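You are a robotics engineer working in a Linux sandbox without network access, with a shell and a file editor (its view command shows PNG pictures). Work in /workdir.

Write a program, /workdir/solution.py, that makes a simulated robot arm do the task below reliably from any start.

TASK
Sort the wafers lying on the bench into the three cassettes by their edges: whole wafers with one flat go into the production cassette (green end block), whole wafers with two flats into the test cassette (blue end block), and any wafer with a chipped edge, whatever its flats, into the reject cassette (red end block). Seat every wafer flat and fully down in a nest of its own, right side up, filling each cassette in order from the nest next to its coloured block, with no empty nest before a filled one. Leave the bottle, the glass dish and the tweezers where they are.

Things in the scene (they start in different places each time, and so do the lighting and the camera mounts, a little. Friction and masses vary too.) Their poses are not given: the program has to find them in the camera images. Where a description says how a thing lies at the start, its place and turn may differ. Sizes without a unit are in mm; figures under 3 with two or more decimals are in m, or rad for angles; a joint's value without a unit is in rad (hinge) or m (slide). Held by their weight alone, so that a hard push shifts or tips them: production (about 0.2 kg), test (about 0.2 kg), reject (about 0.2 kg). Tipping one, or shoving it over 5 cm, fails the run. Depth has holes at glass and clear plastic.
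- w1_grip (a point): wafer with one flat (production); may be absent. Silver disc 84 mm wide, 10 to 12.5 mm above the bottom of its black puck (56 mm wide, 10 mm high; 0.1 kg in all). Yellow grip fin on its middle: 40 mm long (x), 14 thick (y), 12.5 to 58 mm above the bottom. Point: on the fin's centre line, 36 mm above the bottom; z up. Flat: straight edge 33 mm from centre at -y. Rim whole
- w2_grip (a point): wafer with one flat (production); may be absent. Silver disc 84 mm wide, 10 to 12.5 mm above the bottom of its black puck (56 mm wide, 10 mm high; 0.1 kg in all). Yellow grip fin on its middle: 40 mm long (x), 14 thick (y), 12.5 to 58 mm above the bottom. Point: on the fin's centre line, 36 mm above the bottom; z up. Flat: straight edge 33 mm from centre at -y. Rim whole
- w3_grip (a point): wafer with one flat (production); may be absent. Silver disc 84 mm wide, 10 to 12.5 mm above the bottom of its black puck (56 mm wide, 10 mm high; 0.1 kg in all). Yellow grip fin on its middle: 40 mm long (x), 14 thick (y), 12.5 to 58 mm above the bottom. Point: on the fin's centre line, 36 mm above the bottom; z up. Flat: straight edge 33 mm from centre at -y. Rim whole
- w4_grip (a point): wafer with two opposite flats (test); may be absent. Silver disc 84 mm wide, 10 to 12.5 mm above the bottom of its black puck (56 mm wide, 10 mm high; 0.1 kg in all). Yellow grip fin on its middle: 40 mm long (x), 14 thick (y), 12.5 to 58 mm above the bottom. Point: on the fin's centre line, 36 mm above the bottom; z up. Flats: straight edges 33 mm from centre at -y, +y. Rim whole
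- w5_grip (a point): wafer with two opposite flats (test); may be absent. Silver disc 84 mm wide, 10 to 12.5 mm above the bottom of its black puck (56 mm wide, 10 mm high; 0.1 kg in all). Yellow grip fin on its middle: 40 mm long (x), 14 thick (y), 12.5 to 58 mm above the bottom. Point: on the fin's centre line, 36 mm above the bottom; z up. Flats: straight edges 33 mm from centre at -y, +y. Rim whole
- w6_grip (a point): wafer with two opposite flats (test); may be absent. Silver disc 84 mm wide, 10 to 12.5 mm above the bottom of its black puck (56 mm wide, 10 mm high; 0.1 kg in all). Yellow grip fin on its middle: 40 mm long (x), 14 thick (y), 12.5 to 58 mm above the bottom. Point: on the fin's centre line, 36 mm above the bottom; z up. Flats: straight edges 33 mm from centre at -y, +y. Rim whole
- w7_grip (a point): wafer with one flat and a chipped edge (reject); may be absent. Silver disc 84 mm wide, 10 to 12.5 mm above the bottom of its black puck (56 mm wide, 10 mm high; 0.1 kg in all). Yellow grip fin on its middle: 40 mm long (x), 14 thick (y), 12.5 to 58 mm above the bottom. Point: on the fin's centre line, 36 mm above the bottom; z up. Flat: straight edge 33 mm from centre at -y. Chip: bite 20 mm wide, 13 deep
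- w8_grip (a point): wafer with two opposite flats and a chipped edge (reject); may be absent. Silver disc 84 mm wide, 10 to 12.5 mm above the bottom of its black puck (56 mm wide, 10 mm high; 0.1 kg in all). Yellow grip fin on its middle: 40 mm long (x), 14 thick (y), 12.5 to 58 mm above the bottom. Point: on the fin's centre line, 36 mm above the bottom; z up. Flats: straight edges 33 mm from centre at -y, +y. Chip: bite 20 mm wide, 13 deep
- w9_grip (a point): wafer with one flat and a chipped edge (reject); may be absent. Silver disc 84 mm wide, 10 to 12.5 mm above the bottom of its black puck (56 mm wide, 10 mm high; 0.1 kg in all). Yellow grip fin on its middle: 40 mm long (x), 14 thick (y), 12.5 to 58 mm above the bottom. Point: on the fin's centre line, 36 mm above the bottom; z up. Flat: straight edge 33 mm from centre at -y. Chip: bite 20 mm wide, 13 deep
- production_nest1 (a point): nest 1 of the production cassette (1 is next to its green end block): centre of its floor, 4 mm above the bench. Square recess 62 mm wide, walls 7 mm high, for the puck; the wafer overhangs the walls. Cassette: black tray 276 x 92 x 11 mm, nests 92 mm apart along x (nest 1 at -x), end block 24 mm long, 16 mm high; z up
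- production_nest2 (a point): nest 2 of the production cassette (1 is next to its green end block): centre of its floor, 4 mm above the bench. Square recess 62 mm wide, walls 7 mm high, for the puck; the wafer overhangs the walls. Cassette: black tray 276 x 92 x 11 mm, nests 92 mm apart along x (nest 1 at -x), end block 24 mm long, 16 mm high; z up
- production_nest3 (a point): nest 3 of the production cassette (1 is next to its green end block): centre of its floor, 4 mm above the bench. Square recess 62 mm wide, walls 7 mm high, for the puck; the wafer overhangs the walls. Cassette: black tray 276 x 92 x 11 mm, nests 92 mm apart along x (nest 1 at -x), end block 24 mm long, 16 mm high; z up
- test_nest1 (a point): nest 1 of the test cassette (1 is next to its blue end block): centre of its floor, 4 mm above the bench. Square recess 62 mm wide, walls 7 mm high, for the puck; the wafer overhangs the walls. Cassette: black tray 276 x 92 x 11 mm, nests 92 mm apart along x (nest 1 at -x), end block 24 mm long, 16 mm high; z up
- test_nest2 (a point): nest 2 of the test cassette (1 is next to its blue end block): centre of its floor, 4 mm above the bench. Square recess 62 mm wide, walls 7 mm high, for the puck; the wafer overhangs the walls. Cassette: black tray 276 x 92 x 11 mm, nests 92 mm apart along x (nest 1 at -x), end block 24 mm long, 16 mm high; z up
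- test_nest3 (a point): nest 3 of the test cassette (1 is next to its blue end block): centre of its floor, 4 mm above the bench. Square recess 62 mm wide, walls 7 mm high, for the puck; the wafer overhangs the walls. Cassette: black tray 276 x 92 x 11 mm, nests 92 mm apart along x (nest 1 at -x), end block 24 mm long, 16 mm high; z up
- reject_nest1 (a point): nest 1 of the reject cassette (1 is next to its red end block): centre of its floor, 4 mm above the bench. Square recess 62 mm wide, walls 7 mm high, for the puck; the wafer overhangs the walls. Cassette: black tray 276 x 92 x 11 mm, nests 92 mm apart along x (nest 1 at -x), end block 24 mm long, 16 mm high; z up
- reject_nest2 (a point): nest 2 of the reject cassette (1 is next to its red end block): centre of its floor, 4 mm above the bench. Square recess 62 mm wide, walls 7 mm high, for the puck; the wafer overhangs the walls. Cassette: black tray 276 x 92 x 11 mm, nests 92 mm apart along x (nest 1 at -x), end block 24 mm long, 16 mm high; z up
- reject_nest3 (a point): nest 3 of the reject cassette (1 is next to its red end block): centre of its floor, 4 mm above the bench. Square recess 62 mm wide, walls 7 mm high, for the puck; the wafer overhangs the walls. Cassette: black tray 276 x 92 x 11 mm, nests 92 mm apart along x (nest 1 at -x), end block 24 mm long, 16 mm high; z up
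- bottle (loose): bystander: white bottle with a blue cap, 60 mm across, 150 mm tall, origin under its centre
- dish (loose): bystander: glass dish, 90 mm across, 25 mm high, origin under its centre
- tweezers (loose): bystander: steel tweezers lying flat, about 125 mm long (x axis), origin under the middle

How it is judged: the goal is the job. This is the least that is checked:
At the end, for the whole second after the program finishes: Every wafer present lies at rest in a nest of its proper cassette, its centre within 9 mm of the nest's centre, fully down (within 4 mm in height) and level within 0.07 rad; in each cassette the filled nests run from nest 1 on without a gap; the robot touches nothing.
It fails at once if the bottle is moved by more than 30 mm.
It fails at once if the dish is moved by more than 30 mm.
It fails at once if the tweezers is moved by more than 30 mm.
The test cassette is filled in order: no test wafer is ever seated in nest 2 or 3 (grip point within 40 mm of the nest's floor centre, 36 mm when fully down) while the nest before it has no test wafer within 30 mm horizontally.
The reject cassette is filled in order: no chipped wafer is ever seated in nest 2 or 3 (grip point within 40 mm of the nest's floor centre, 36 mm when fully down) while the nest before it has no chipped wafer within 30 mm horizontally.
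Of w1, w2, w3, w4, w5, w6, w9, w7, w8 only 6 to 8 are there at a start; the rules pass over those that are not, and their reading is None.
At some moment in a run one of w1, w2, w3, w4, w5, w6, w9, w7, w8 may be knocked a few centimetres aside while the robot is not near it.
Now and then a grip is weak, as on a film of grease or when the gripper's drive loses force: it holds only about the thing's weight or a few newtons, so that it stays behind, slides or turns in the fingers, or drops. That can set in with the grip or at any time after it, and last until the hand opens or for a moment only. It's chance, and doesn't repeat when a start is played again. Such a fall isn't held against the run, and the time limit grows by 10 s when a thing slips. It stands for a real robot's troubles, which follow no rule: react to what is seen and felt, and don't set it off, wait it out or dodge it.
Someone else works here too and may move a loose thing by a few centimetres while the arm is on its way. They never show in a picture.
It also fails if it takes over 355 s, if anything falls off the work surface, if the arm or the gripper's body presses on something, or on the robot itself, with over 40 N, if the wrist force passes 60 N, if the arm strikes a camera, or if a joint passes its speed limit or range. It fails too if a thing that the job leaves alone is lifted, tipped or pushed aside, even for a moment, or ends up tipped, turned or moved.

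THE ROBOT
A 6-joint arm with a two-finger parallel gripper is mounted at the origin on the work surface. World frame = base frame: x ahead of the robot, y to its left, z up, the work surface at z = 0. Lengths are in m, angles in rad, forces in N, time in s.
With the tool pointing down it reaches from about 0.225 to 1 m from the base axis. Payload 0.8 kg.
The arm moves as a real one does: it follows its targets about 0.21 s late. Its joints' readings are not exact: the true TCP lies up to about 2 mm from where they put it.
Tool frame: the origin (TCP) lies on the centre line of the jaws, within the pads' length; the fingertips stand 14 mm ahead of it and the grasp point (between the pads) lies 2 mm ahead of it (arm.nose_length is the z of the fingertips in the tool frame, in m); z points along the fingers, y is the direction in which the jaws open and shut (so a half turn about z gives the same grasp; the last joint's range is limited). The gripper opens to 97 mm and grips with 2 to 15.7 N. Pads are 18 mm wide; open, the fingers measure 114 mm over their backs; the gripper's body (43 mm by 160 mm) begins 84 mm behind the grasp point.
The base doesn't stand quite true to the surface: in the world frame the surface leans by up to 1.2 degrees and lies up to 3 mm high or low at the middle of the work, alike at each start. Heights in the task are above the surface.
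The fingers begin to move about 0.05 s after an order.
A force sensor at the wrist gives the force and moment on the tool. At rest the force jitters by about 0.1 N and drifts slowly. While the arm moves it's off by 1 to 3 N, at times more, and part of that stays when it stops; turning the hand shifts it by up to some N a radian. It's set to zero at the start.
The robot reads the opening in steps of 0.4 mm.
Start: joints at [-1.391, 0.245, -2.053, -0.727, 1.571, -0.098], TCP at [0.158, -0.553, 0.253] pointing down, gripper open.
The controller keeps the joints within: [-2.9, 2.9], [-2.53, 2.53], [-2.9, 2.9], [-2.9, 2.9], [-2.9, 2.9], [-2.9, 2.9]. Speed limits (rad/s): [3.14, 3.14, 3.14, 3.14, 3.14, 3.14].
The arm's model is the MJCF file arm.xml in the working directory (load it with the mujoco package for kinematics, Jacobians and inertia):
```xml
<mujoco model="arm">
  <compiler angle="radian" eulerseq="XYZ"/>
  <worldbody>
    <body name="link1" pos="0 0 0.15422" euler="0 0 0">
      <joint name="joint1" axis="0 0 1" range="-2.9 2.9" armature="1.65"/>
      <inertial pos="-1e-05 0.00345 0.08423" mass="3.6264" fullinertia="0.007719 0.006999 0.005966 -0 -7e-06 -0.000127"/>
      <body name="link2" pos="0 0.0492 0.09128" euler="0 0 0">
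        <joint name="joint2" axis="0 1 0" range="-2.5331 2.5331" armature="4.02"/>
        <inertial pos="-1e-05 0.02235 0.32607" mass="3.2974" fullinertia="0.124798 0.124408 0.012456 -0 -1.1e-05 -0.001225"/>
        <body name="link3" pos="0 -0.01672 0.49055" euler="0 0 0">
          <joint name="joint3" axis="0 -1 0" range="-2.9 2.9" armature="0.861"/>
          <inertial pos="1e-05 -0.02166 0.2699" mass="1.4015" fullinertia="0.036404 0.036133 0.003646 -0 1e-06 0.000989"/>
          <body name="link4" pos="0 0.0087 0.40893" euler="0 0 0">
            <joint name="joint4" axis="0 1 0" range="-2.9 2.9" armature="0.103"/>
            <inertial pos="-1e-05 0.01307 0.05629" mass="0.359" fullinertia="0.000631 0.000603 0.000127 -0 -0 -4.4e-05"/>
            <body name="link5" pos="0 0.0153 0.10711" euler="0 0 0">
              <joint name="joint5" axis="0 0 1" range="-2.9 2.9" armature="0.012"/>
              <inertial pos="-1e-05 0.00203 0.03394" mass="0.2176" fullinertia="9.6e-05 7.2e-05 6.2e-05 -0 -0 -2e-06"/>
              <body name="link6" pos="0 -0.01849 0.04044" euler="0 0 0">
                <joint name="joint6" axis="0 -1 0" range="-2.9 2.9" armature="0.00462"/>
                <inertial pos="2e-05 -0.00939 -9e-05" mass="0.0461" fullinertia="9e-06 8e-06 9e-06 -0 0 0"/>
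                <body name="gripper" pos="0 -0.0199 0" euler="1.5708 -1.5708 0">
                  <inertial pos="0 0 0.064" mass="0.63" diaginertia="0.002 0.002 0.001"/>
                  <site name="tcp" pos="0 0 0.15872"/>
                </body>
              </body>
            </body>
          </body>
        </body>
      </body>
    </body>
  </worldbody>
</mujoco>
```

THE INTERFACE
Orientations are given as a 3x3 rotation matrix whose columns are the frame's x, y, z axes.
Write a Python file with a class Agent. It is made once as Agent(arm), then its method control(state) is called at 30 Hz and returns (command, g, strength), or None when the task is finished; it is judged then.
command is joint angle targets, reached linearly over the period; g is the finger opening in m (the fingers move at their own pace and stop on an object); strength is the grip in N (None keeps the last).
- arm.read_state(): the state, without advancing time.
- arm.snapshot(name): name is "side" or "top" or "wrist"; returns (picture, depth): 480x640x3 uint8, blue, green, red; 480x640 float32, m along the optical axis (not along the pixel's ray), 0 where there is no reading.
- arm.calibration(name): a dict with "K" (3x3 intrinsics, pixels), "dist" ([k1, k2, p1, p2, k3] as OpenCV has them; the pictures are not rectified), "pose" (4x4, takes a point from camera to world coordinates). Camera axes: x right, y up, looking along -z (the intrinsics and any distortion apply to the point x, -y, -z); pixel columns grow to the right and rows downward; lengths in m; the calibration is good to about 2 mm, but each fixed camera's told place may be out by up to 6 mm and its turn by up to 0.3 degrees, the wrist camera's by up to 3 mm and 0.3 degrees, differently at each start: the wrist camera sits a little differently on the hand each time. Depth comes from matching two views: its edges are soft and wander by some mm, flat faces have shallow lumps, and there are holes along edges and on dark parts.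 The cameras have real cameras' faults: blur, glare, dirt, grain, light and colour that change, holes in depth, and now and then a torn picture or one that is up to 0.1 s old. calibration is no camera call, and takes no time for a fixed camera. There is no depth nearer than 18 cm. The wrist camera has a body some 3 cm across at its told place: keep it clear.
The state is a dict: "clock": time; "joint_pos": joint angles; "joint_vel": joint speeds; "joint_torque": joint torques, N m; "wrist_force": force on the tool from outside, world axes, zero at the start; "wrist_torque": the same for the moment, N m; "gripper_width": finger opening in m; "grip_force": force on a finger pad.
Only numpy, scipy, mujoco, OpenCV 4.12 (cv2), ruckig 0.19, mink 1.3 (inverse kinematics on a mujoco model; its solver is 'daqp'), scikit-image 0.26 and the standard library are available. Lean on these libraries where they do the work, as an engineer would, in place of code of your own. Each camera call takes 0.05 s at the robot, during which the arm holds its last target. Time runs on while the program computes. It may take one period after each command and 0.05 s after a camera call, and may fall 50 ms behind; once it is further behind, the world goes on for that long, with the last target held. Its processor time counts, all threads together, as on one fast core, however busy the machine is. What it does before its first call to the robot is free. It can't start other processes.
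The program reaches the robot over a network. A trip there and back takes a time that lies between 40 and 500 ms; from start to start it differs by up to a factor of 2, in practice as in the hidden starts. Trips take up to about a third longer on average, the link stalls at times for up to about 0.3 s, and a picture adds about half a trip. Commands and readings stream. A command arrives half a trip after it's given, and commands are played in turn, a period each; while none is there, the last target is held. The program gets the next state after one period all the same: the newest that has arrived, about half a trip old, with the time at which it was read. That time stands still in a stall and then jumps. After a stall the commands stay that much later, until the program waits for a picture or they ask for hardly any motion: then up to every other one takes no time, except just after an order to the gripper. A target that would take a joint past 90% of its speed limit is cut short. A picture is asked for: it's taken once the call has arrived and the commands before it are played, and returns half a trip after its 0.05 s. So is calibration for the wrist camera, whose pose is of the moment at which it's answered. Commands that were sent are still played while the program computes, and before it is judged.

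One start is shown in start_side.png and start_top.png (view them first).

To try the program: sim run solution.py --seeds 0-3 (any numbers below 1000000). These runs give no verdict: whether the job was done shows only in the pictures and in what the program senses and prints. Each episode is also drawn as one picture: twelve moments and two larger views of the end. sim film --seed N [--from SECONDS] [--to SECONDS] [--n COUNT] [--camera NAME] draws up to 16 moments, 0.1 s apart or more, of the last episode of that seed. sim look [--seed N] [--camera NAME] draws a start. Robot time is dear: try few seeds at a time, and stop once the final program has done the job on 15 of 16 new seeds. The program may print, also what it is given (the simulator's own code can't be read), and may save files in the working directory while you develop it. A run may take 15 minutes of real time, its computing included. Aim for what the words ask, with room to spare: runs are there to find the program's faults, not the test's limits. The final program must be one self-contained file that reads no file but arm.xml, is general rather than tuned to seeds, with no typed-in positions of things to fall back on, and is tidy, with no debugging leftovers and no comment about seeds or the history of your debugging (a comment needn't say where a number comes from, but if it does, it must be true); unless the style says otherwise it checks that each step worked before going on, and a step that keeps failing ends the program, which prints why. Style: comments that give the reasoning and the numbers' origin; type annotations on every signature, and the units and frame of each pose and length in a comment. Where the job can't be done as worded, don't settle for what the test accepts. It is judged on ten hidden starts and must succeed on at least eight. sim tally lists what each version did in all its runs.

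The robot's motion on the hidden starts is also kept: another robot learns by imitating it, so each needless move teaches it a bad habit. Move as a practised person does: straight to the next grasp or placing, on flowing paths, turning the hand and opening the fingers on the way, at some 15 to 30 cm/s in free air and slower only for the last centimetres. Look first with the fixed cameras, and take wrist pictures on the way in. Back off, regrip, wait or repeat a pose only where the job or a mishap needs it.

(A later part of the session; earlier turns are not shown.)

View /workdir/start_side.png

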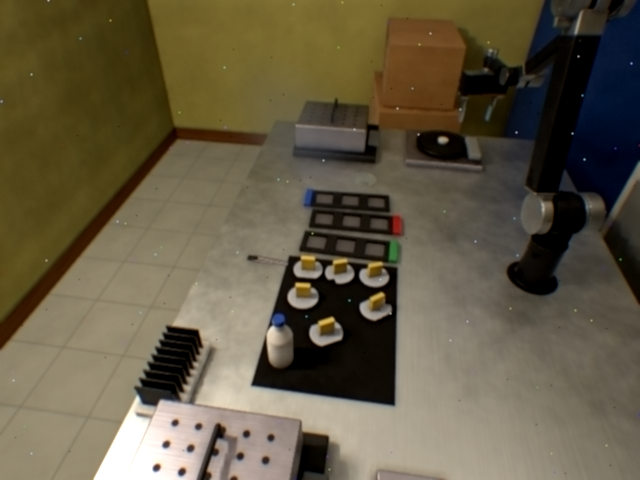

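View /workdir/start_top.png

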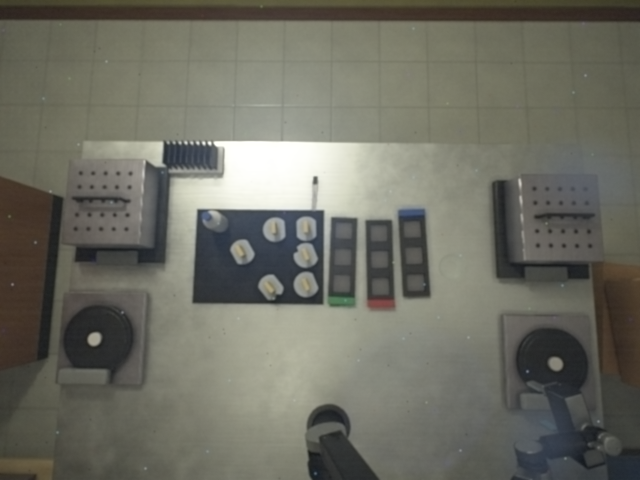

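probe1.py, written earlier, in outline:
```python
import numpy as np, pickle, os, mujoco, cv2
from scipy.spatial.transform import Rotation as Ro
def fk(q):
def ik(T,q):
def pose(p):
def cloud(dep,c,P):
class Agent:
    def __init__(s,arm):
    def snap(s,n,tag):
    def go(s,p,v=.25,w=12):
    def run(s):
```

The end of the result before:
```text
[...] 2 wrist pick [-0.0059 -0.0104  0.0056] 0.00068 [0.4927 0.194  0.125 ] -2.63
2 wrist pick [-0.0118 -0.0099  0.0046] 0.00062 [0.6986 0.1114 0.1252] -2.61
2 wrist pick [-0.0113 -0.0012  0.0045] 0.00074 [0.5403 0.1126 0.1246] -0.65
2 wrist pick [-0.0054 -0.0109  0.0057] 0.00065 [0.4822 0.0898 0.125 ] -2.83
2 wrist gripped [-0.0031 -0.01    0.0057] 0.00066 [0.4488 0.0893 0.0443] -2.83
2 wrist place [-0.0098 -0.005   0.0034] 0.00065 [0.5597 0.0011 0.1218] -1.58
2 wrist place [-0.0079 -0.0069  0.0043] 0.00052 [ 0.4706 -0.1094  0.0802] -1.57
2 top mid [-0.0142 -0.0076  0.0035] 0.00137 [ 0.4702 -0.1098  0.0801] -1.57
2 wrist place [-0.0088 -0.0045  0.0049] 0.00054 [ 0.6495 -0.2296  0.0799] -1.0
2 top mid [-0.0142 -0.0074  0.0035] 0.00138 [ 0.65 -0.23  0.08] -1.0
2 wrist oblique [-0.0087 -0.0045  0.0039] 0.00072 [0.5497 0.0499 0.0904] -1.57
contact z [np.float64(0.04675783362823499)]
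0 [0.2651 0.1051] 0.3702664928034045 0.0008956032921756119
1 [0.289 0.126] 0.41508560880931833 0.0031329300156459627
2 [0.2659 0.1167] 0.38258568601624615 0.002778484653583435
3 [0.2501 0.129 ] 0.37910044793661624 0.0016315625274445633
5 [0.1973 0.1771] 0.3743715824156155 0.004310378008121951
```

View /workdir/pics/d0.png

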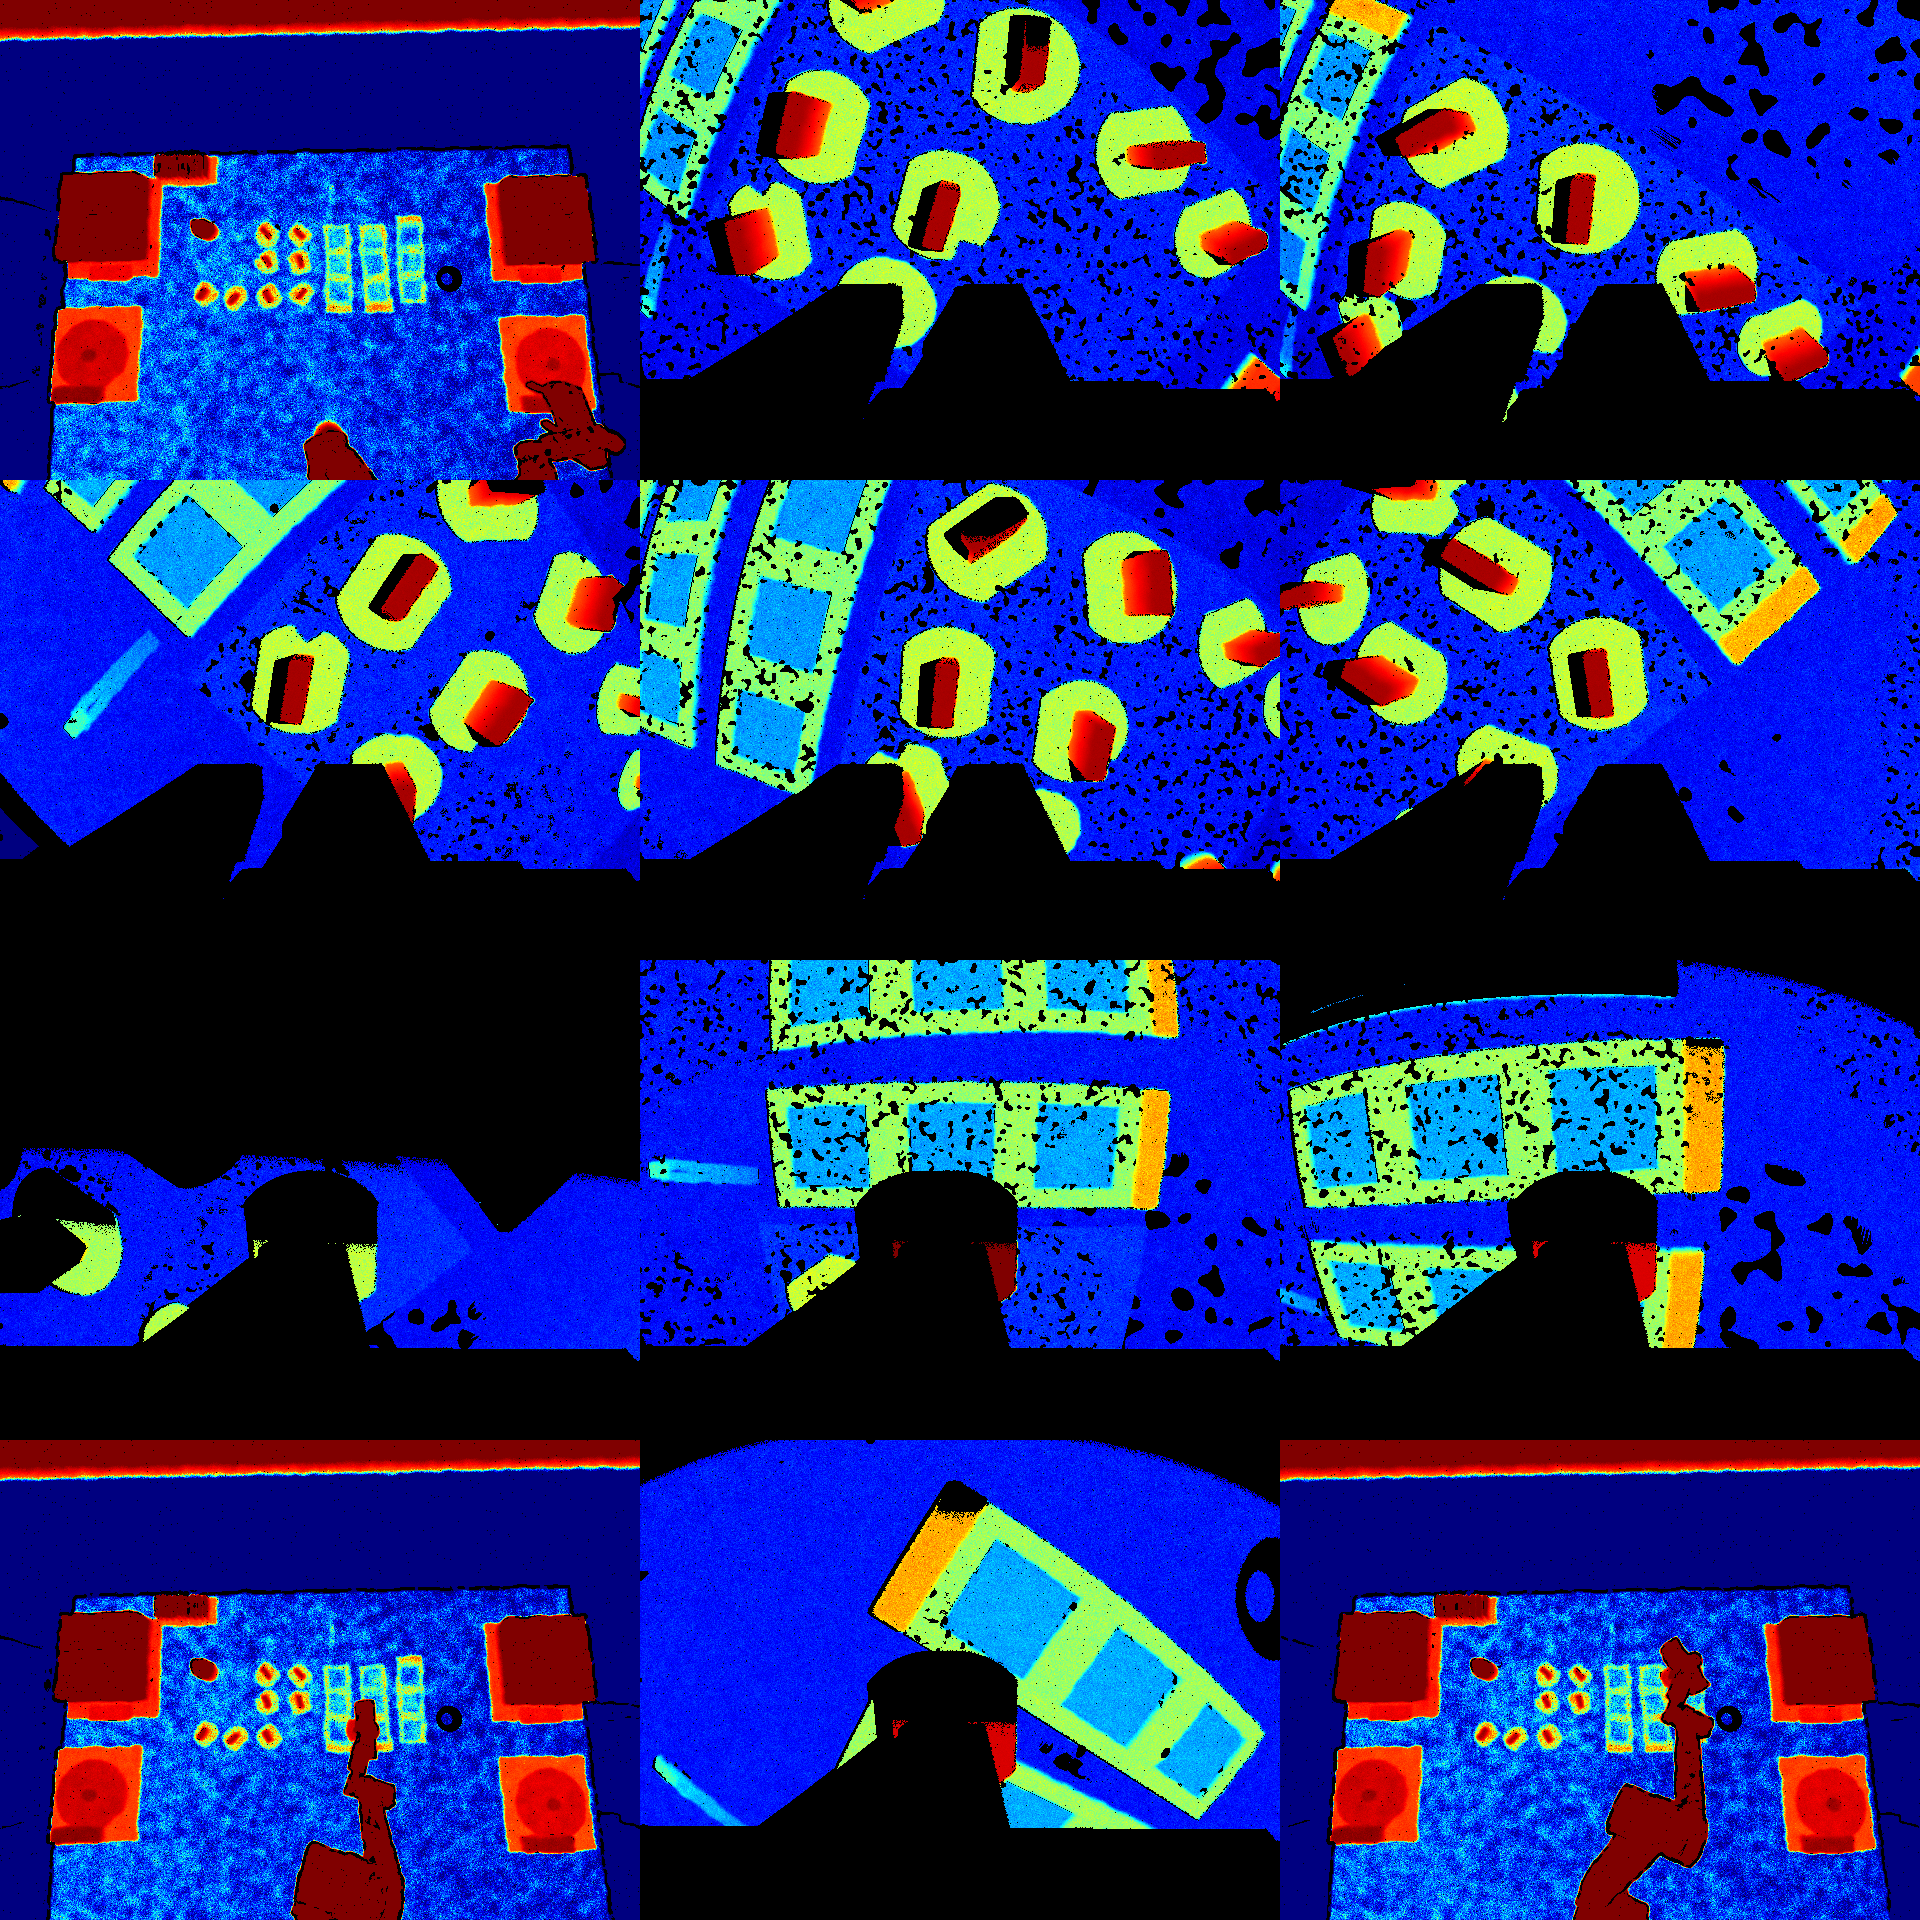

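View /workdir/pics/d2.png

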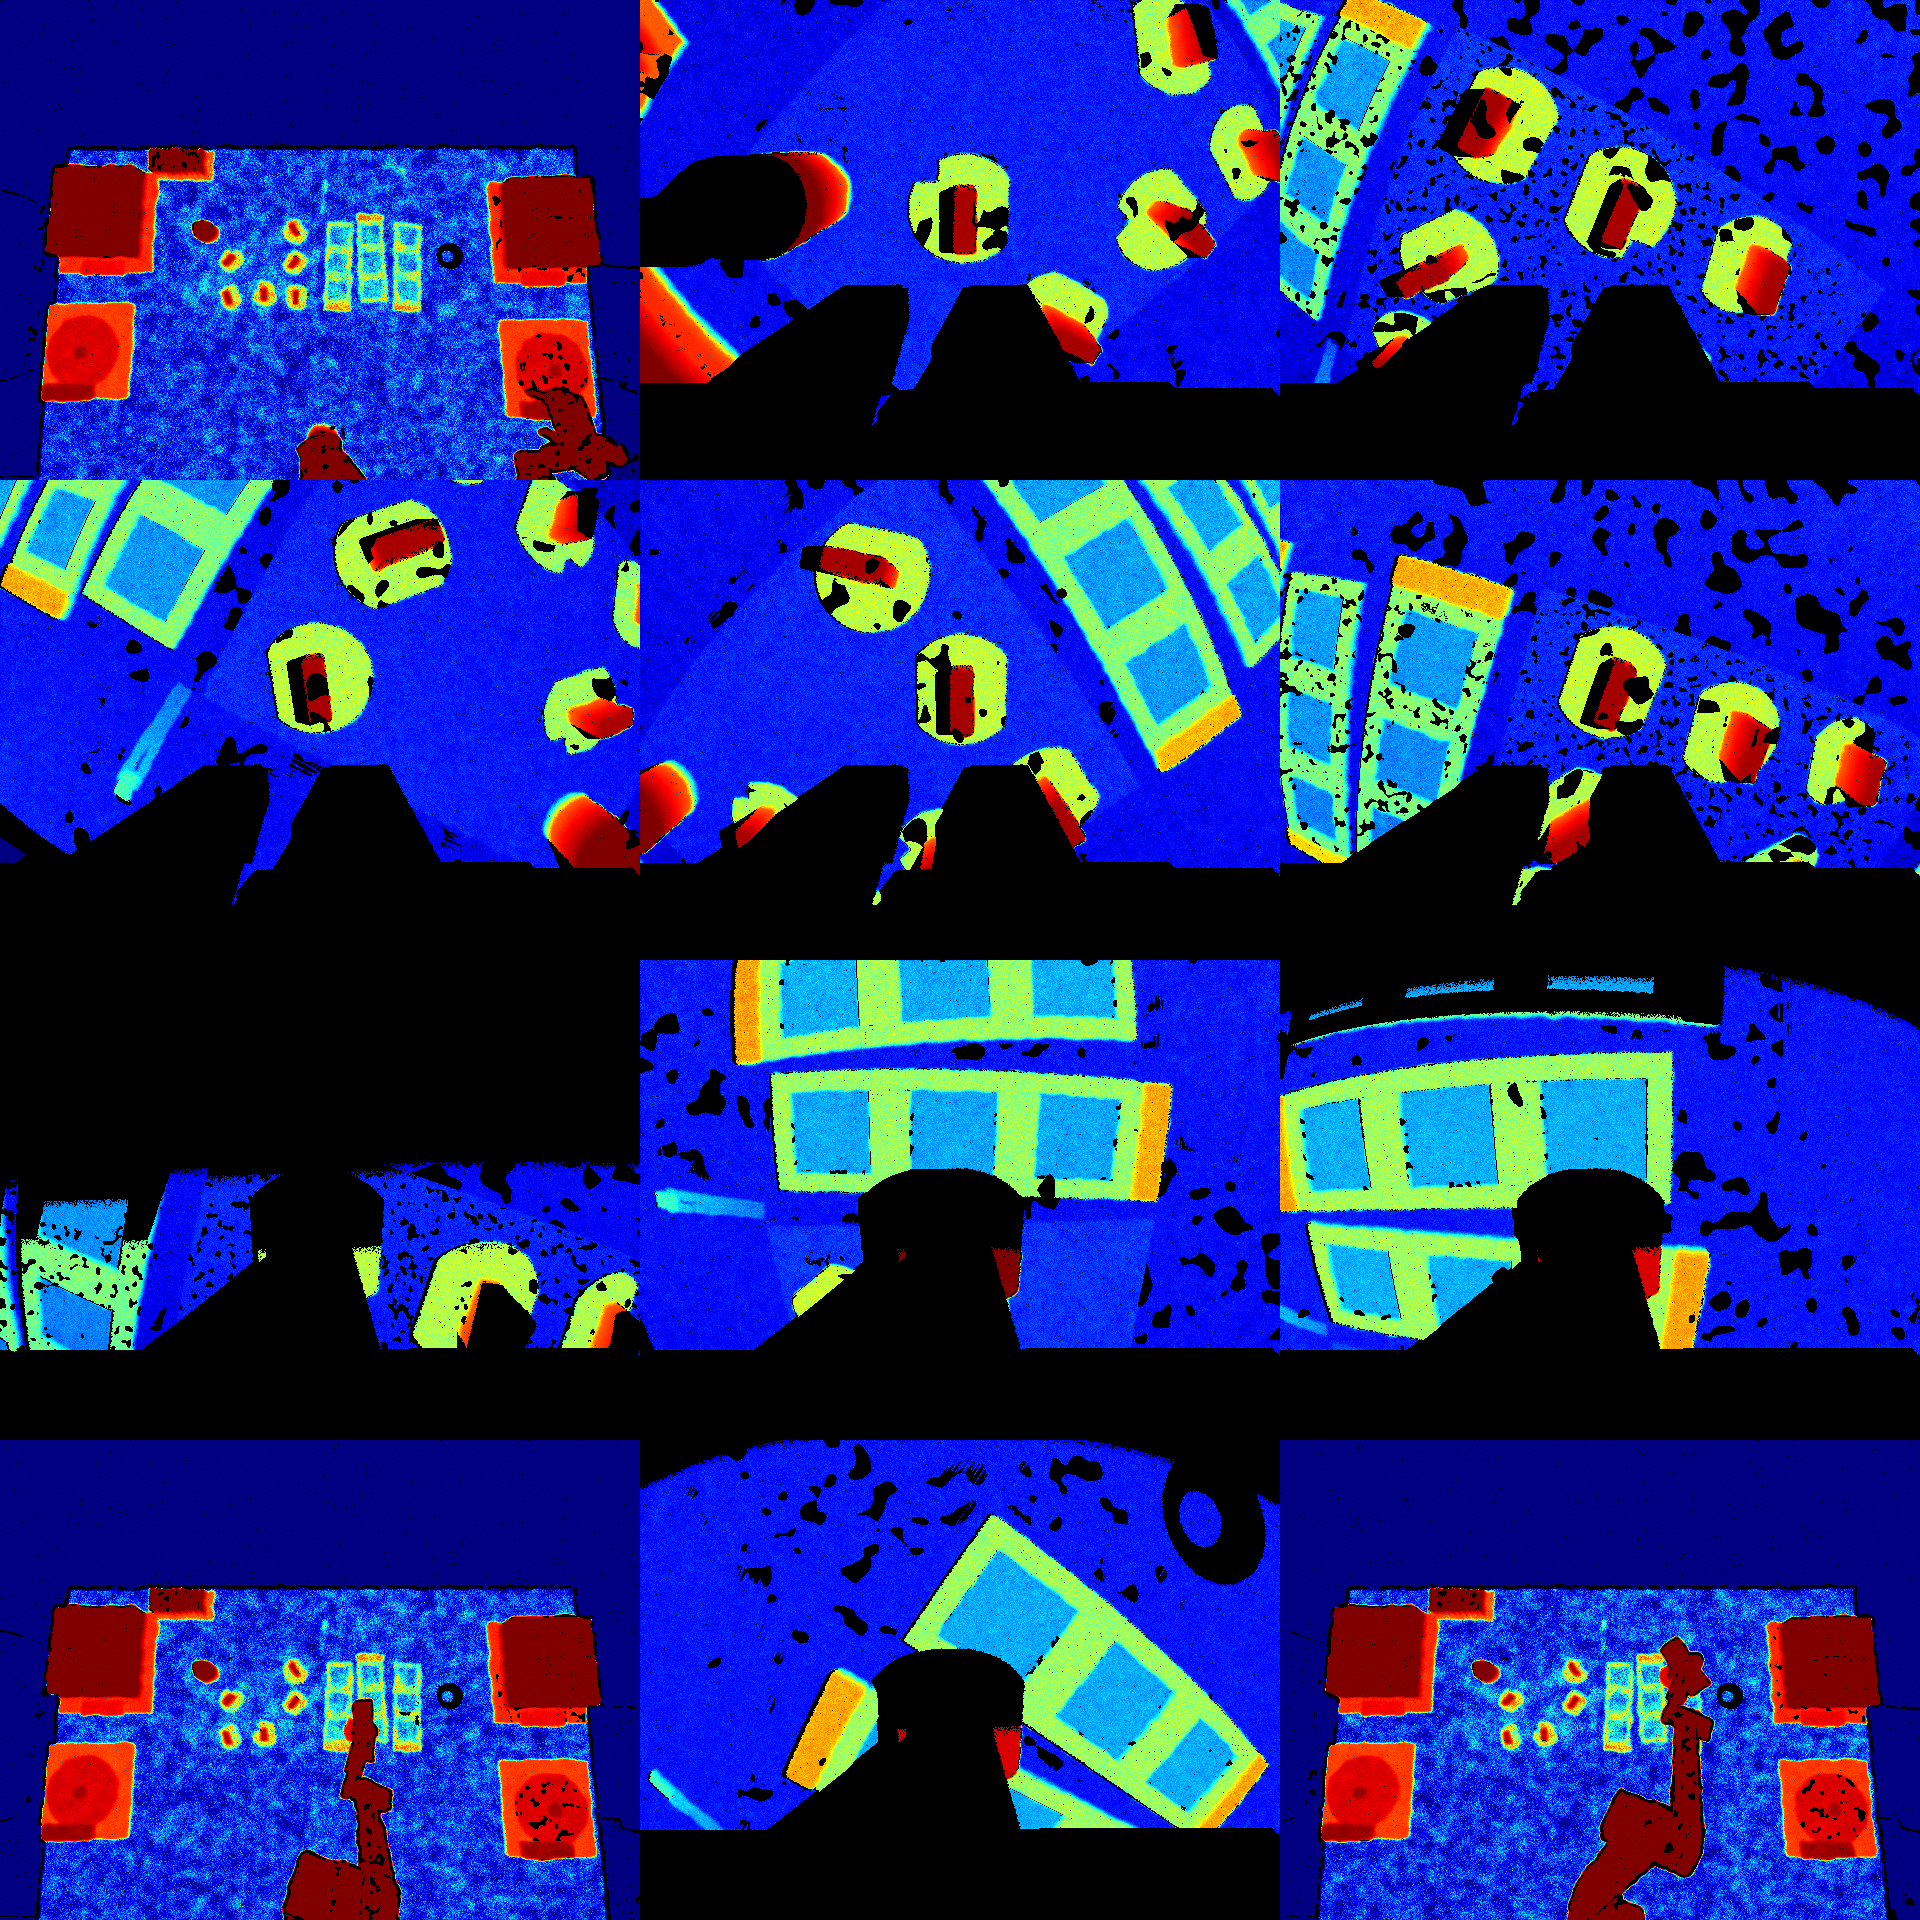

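```bash
cd /workdir; cat > an3.py <<'E'
import pickle,glob,cv2,numpy as np
from probe1 import fk
from scipy.optimize import least_squares
from scipy.signal import lfilter
for i,f in enumerate(sorted(glob.glob('data/p1_*'))):
    d=pickle.load(open(f,'rb'))
    t=np.array([l[0]['clock'] for l in d['log']]); qm=np.array([l[0]['joint_pos'] for l in d['log']]); qc=np.array([l[1] for l in d['log']])
    cuts=sorted(set([0]+[int(np.searchsorted(t,p['st']['clock']-.01)) for p in d['pics']]+[len(t)]))
    for a,b in list(zip(cuts,cuts[1:]))[1:9]:
        if b-a<25: continue
        k=np.arange(a-1,b); tc=k/30+np.median(t[a:b]-np.arange(a,b)/30); T=np.arange(tc[0]-.5,tc[-1],.005); o=[]
        for j in [0,1,2,3]:
            u=np.interp(T,tc,qc[k,j])-qc[a-1,j]
            def res(x):
                al=np.exp(-.005/x[1]); y=lfilter([1-al],[1,-al],u); y=y-x[2]*np.tanh(np.gradient(y)/.005/.01); return np.interp(t[a:b]-x[0],T,y)+qc[a-1,j]-qm[a:b,j]
            s=least_squares(res,[.2,.08,0],bounds=([0,.01,-.02],[.6,.4,.02])); o.append('d%.3f t%.3f c%5.1f r%.1f A%5.2f|'%(s.x[0],s.x[1],s.x[2]*1e3,s.fun.std()*1e3,u[-1]))
        print(i,*o)
E
python an3.py
```

```text
0 d0.223 t0.117 c -0.8 r0.9 A 1.66| d0.370 t0.026 c -2.4 r2.6 A 0.30| d0.291 t0.064 c  0.8 r2.9 A 0.04| d0.216 t0.104 c  2.4 r1.6 A-0.26|
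0 d0.218 t0.106 c -0.1 r0.2 A 0.05| d0.233 t0.110 c  3.6 r0.8 A-0.13| d0.220 t0.106 c  4.0 r1.2 A-0.27| d0.206 t0.121 c  1.4 r0.6 A-0.15|
0 d0.246 t0.075 c  2.5 r0.6 A-0.23| d0.251 t0.077 c  3.2 r1.0 A 0.20| d0.225 t0.095 c  3.1 r1.2 A 0.42| d0.210 t0.112 c  1.2 r0.5 A 0.23|
0 d0.195 t0.121 c  0.2 r0.2 A-0.01| d0.217 t0.136 c  3.9 r0.9 A-0.11| d0.207 t0.122 c  5.3 r1.3 A-0.23| d0.195 t0.132 c  2.0 r0.7 A-0.12|
0 d0.206 t0.265 c  3.7 r0.8 A 0.05| d0.232 t0.092 c -0.3 r0.5 A-0.18| d0.212 t0.111 c -0.1 r0.7 A-0.38| d0.199 t0.124 c -0.0 r0.3 A-0.21|
0 d0.248 t0.086 c  1.7 r0.3 A-0.06| d0.234 t0.083 c  2.6 r1.1 A 0.27| d0.251 t0.116 c  1.3 r1.3 A 0.03| d0.197 t0.128 c -1.1 r1.0 A-0.23|
0 d0.217 t0.110 c -0.6 r0.1 A-0.16| d0.220 t0.129 c  0.2 r1.4 A-0.13| d0.219 t0.106 c  8.0 r1.9 A 0.24| d0.197 t0.125 c  1.0 r2.4 A 0.37|
0 d0.215 t0.106 c -0.4 r0.5 A-0.25| d0.225 t0.104 c  0.1 r0.3 A 0.03| d0.236 t0.083 c  3.2 r1.1 A-0.20| d0.205 t0.117 c  1.0 r0.6 A-0.23|
1 d0.231 t0.106 c -0.0 r0.6 A 1.64| d0.380 t0.010 c -2.5 r2.8 A 0.37| d0.347 t0.010 c -0.2 r3.2 A 0.18| d0.288 t0.037 c  1.6 r1.3 A-0.19|
1 d0.213 t0.113 c  0.2 r0.0 A 0.04| d0.272 t0.106 c  4.7 r1.2 A-0.18| d0.241 t0.107 c  4.8 r1.3 A-0.38| d0.223 t0.117 c  2.3 r0.5 A-0.20|
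1 d0.299 t0.121 c  2.3 r0.2 A-0.22| d0.300 t0.155 c  4.5 r0.9 A 0.13| d0.302 t0.119 c  3.2 r0.4 A 0.29| d0.287 t0.131 c  1.3 r0.1 A 0.15|
1 d0.300 t0.400 c  2.7 r0.6 A 0.02| d0.231 t0.321 c  3.4 r1.1 A-0.05| d0.228 t0.183 c  4.4 r1.4 A-0.11| d0.203 t0.177 c  2.5 r0.5 A-0.06|
1 d0.335 t0.137 c  1.4 r0.5 A-0.04| d0.211 t0.130 c  0.7 r0.6 A-0.12| d0.204 t0.137 c  1.3 r1.1 A-0.26| d0.195 t0.148 c  0.5 r0.6 A-0.14|
1 d0.008 t0.026 c -1.6 r0.0 A-0.00| d0.377 t0.164 c -4.5 r2.4 A 0.21| d0.234 t0.154 c  2.0 r0.7 A-0.10| d0.235 t0.284 c -9.4 r7.5 A-0.31|
1 d0.355 t0.077 c  0.4 r0.2 A-0.16| d0.378 t0.145 c  0.6 r1.6 A-0.13| d0.354 t0.055 c  8.0 r2.7 A 0.25| d0.369 t0.152 c -7.0 r2.8 A 0.38|
1 d0.233 t0.104 c -0.2 r0.4 A-0.25| d0.241 t0.104 c  0.1 r0.5 A 0.03| d0.256 t0.078 c  3.6 r1.1 A-0.20| d0.222 t0.115 c  1.4 r0.7 A-0.23|
2 d0.263 t0.108 c -0.2 r0.6 A 1.84| d0.412 t0.010 c -3.4 r2.8 A 0.32| d0.376 t0.010 c  0.3 r3.2 A 0.07| d0.308 t0.050 c  1.7 r1.4 A-0.24|
2 d0.281 t0.130 c  3.6 r0.9 A-0.18| d0.412 t0.046 c  2.7 r0.9 A-0.14| d0.249 t0.143 c  5.0 r1.2 A-0.29| d0.211 t0.164 c  3.0 r0.5 A-0.16|
2 d0.389 t0.010 c -1.0 r2.7 A-0.19| d0.366 t0.010 c  5.8 r3.4 A 0.22| d0.355 t0.010 c 10.6 r5.8 A 0.47| d0.346 t0.019 c  5.4 r2.6 A 0.25|
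2 d0.302 t0.386 c  3.0 r0.6 A 0.03| d0.266 t0.134 c  5.5 r1.4 A-0.19| d0.260 t0.117 c  5.6 r1.2 A-0.42| d0.246 t0.123 c  2.6 r0.4 A-0.22|
2 d0.600 t0.064 c  2.3 r0.8 A-0.04| d0.168 t0.184 c  1.0 r0.3 A-0.07| d0.173 t0.192 c  1.4 r0.5 A-0.15| d0.158 t0.199 c  1.1 r0.3 A-0.08|
2 d0.600 t0.400 c  3.9 r0.7 A 0.00| d0.321 t0.124 c  3.0 r1.4 A 0.22| d0.295 t0.147 c -0.6 r0.4 A-0.10| d0.284 t0.166 c -2.1 r1.1 A-0.32|
2 d0.136 t0.251 c  6.4 r3.4 A-0.17| d0.306 t0.162 c  3.5 r4.1 A-0.13| d0.092 t0.306 c  8.5 r5.6 A 0.27| d0.299 t0.158 c -2.7 r5.7 A 0.40|
2 d0.212 t0.160 c  4.0 r1.4 A-0.25| d0.216 t0.188 c  0.8 r0.8 A 0.03| d0.247 t0.115 c  6.8 r1.9 A-0.20| d0.211 t0.161 c  4.9 r1.1 A-0.23|
```

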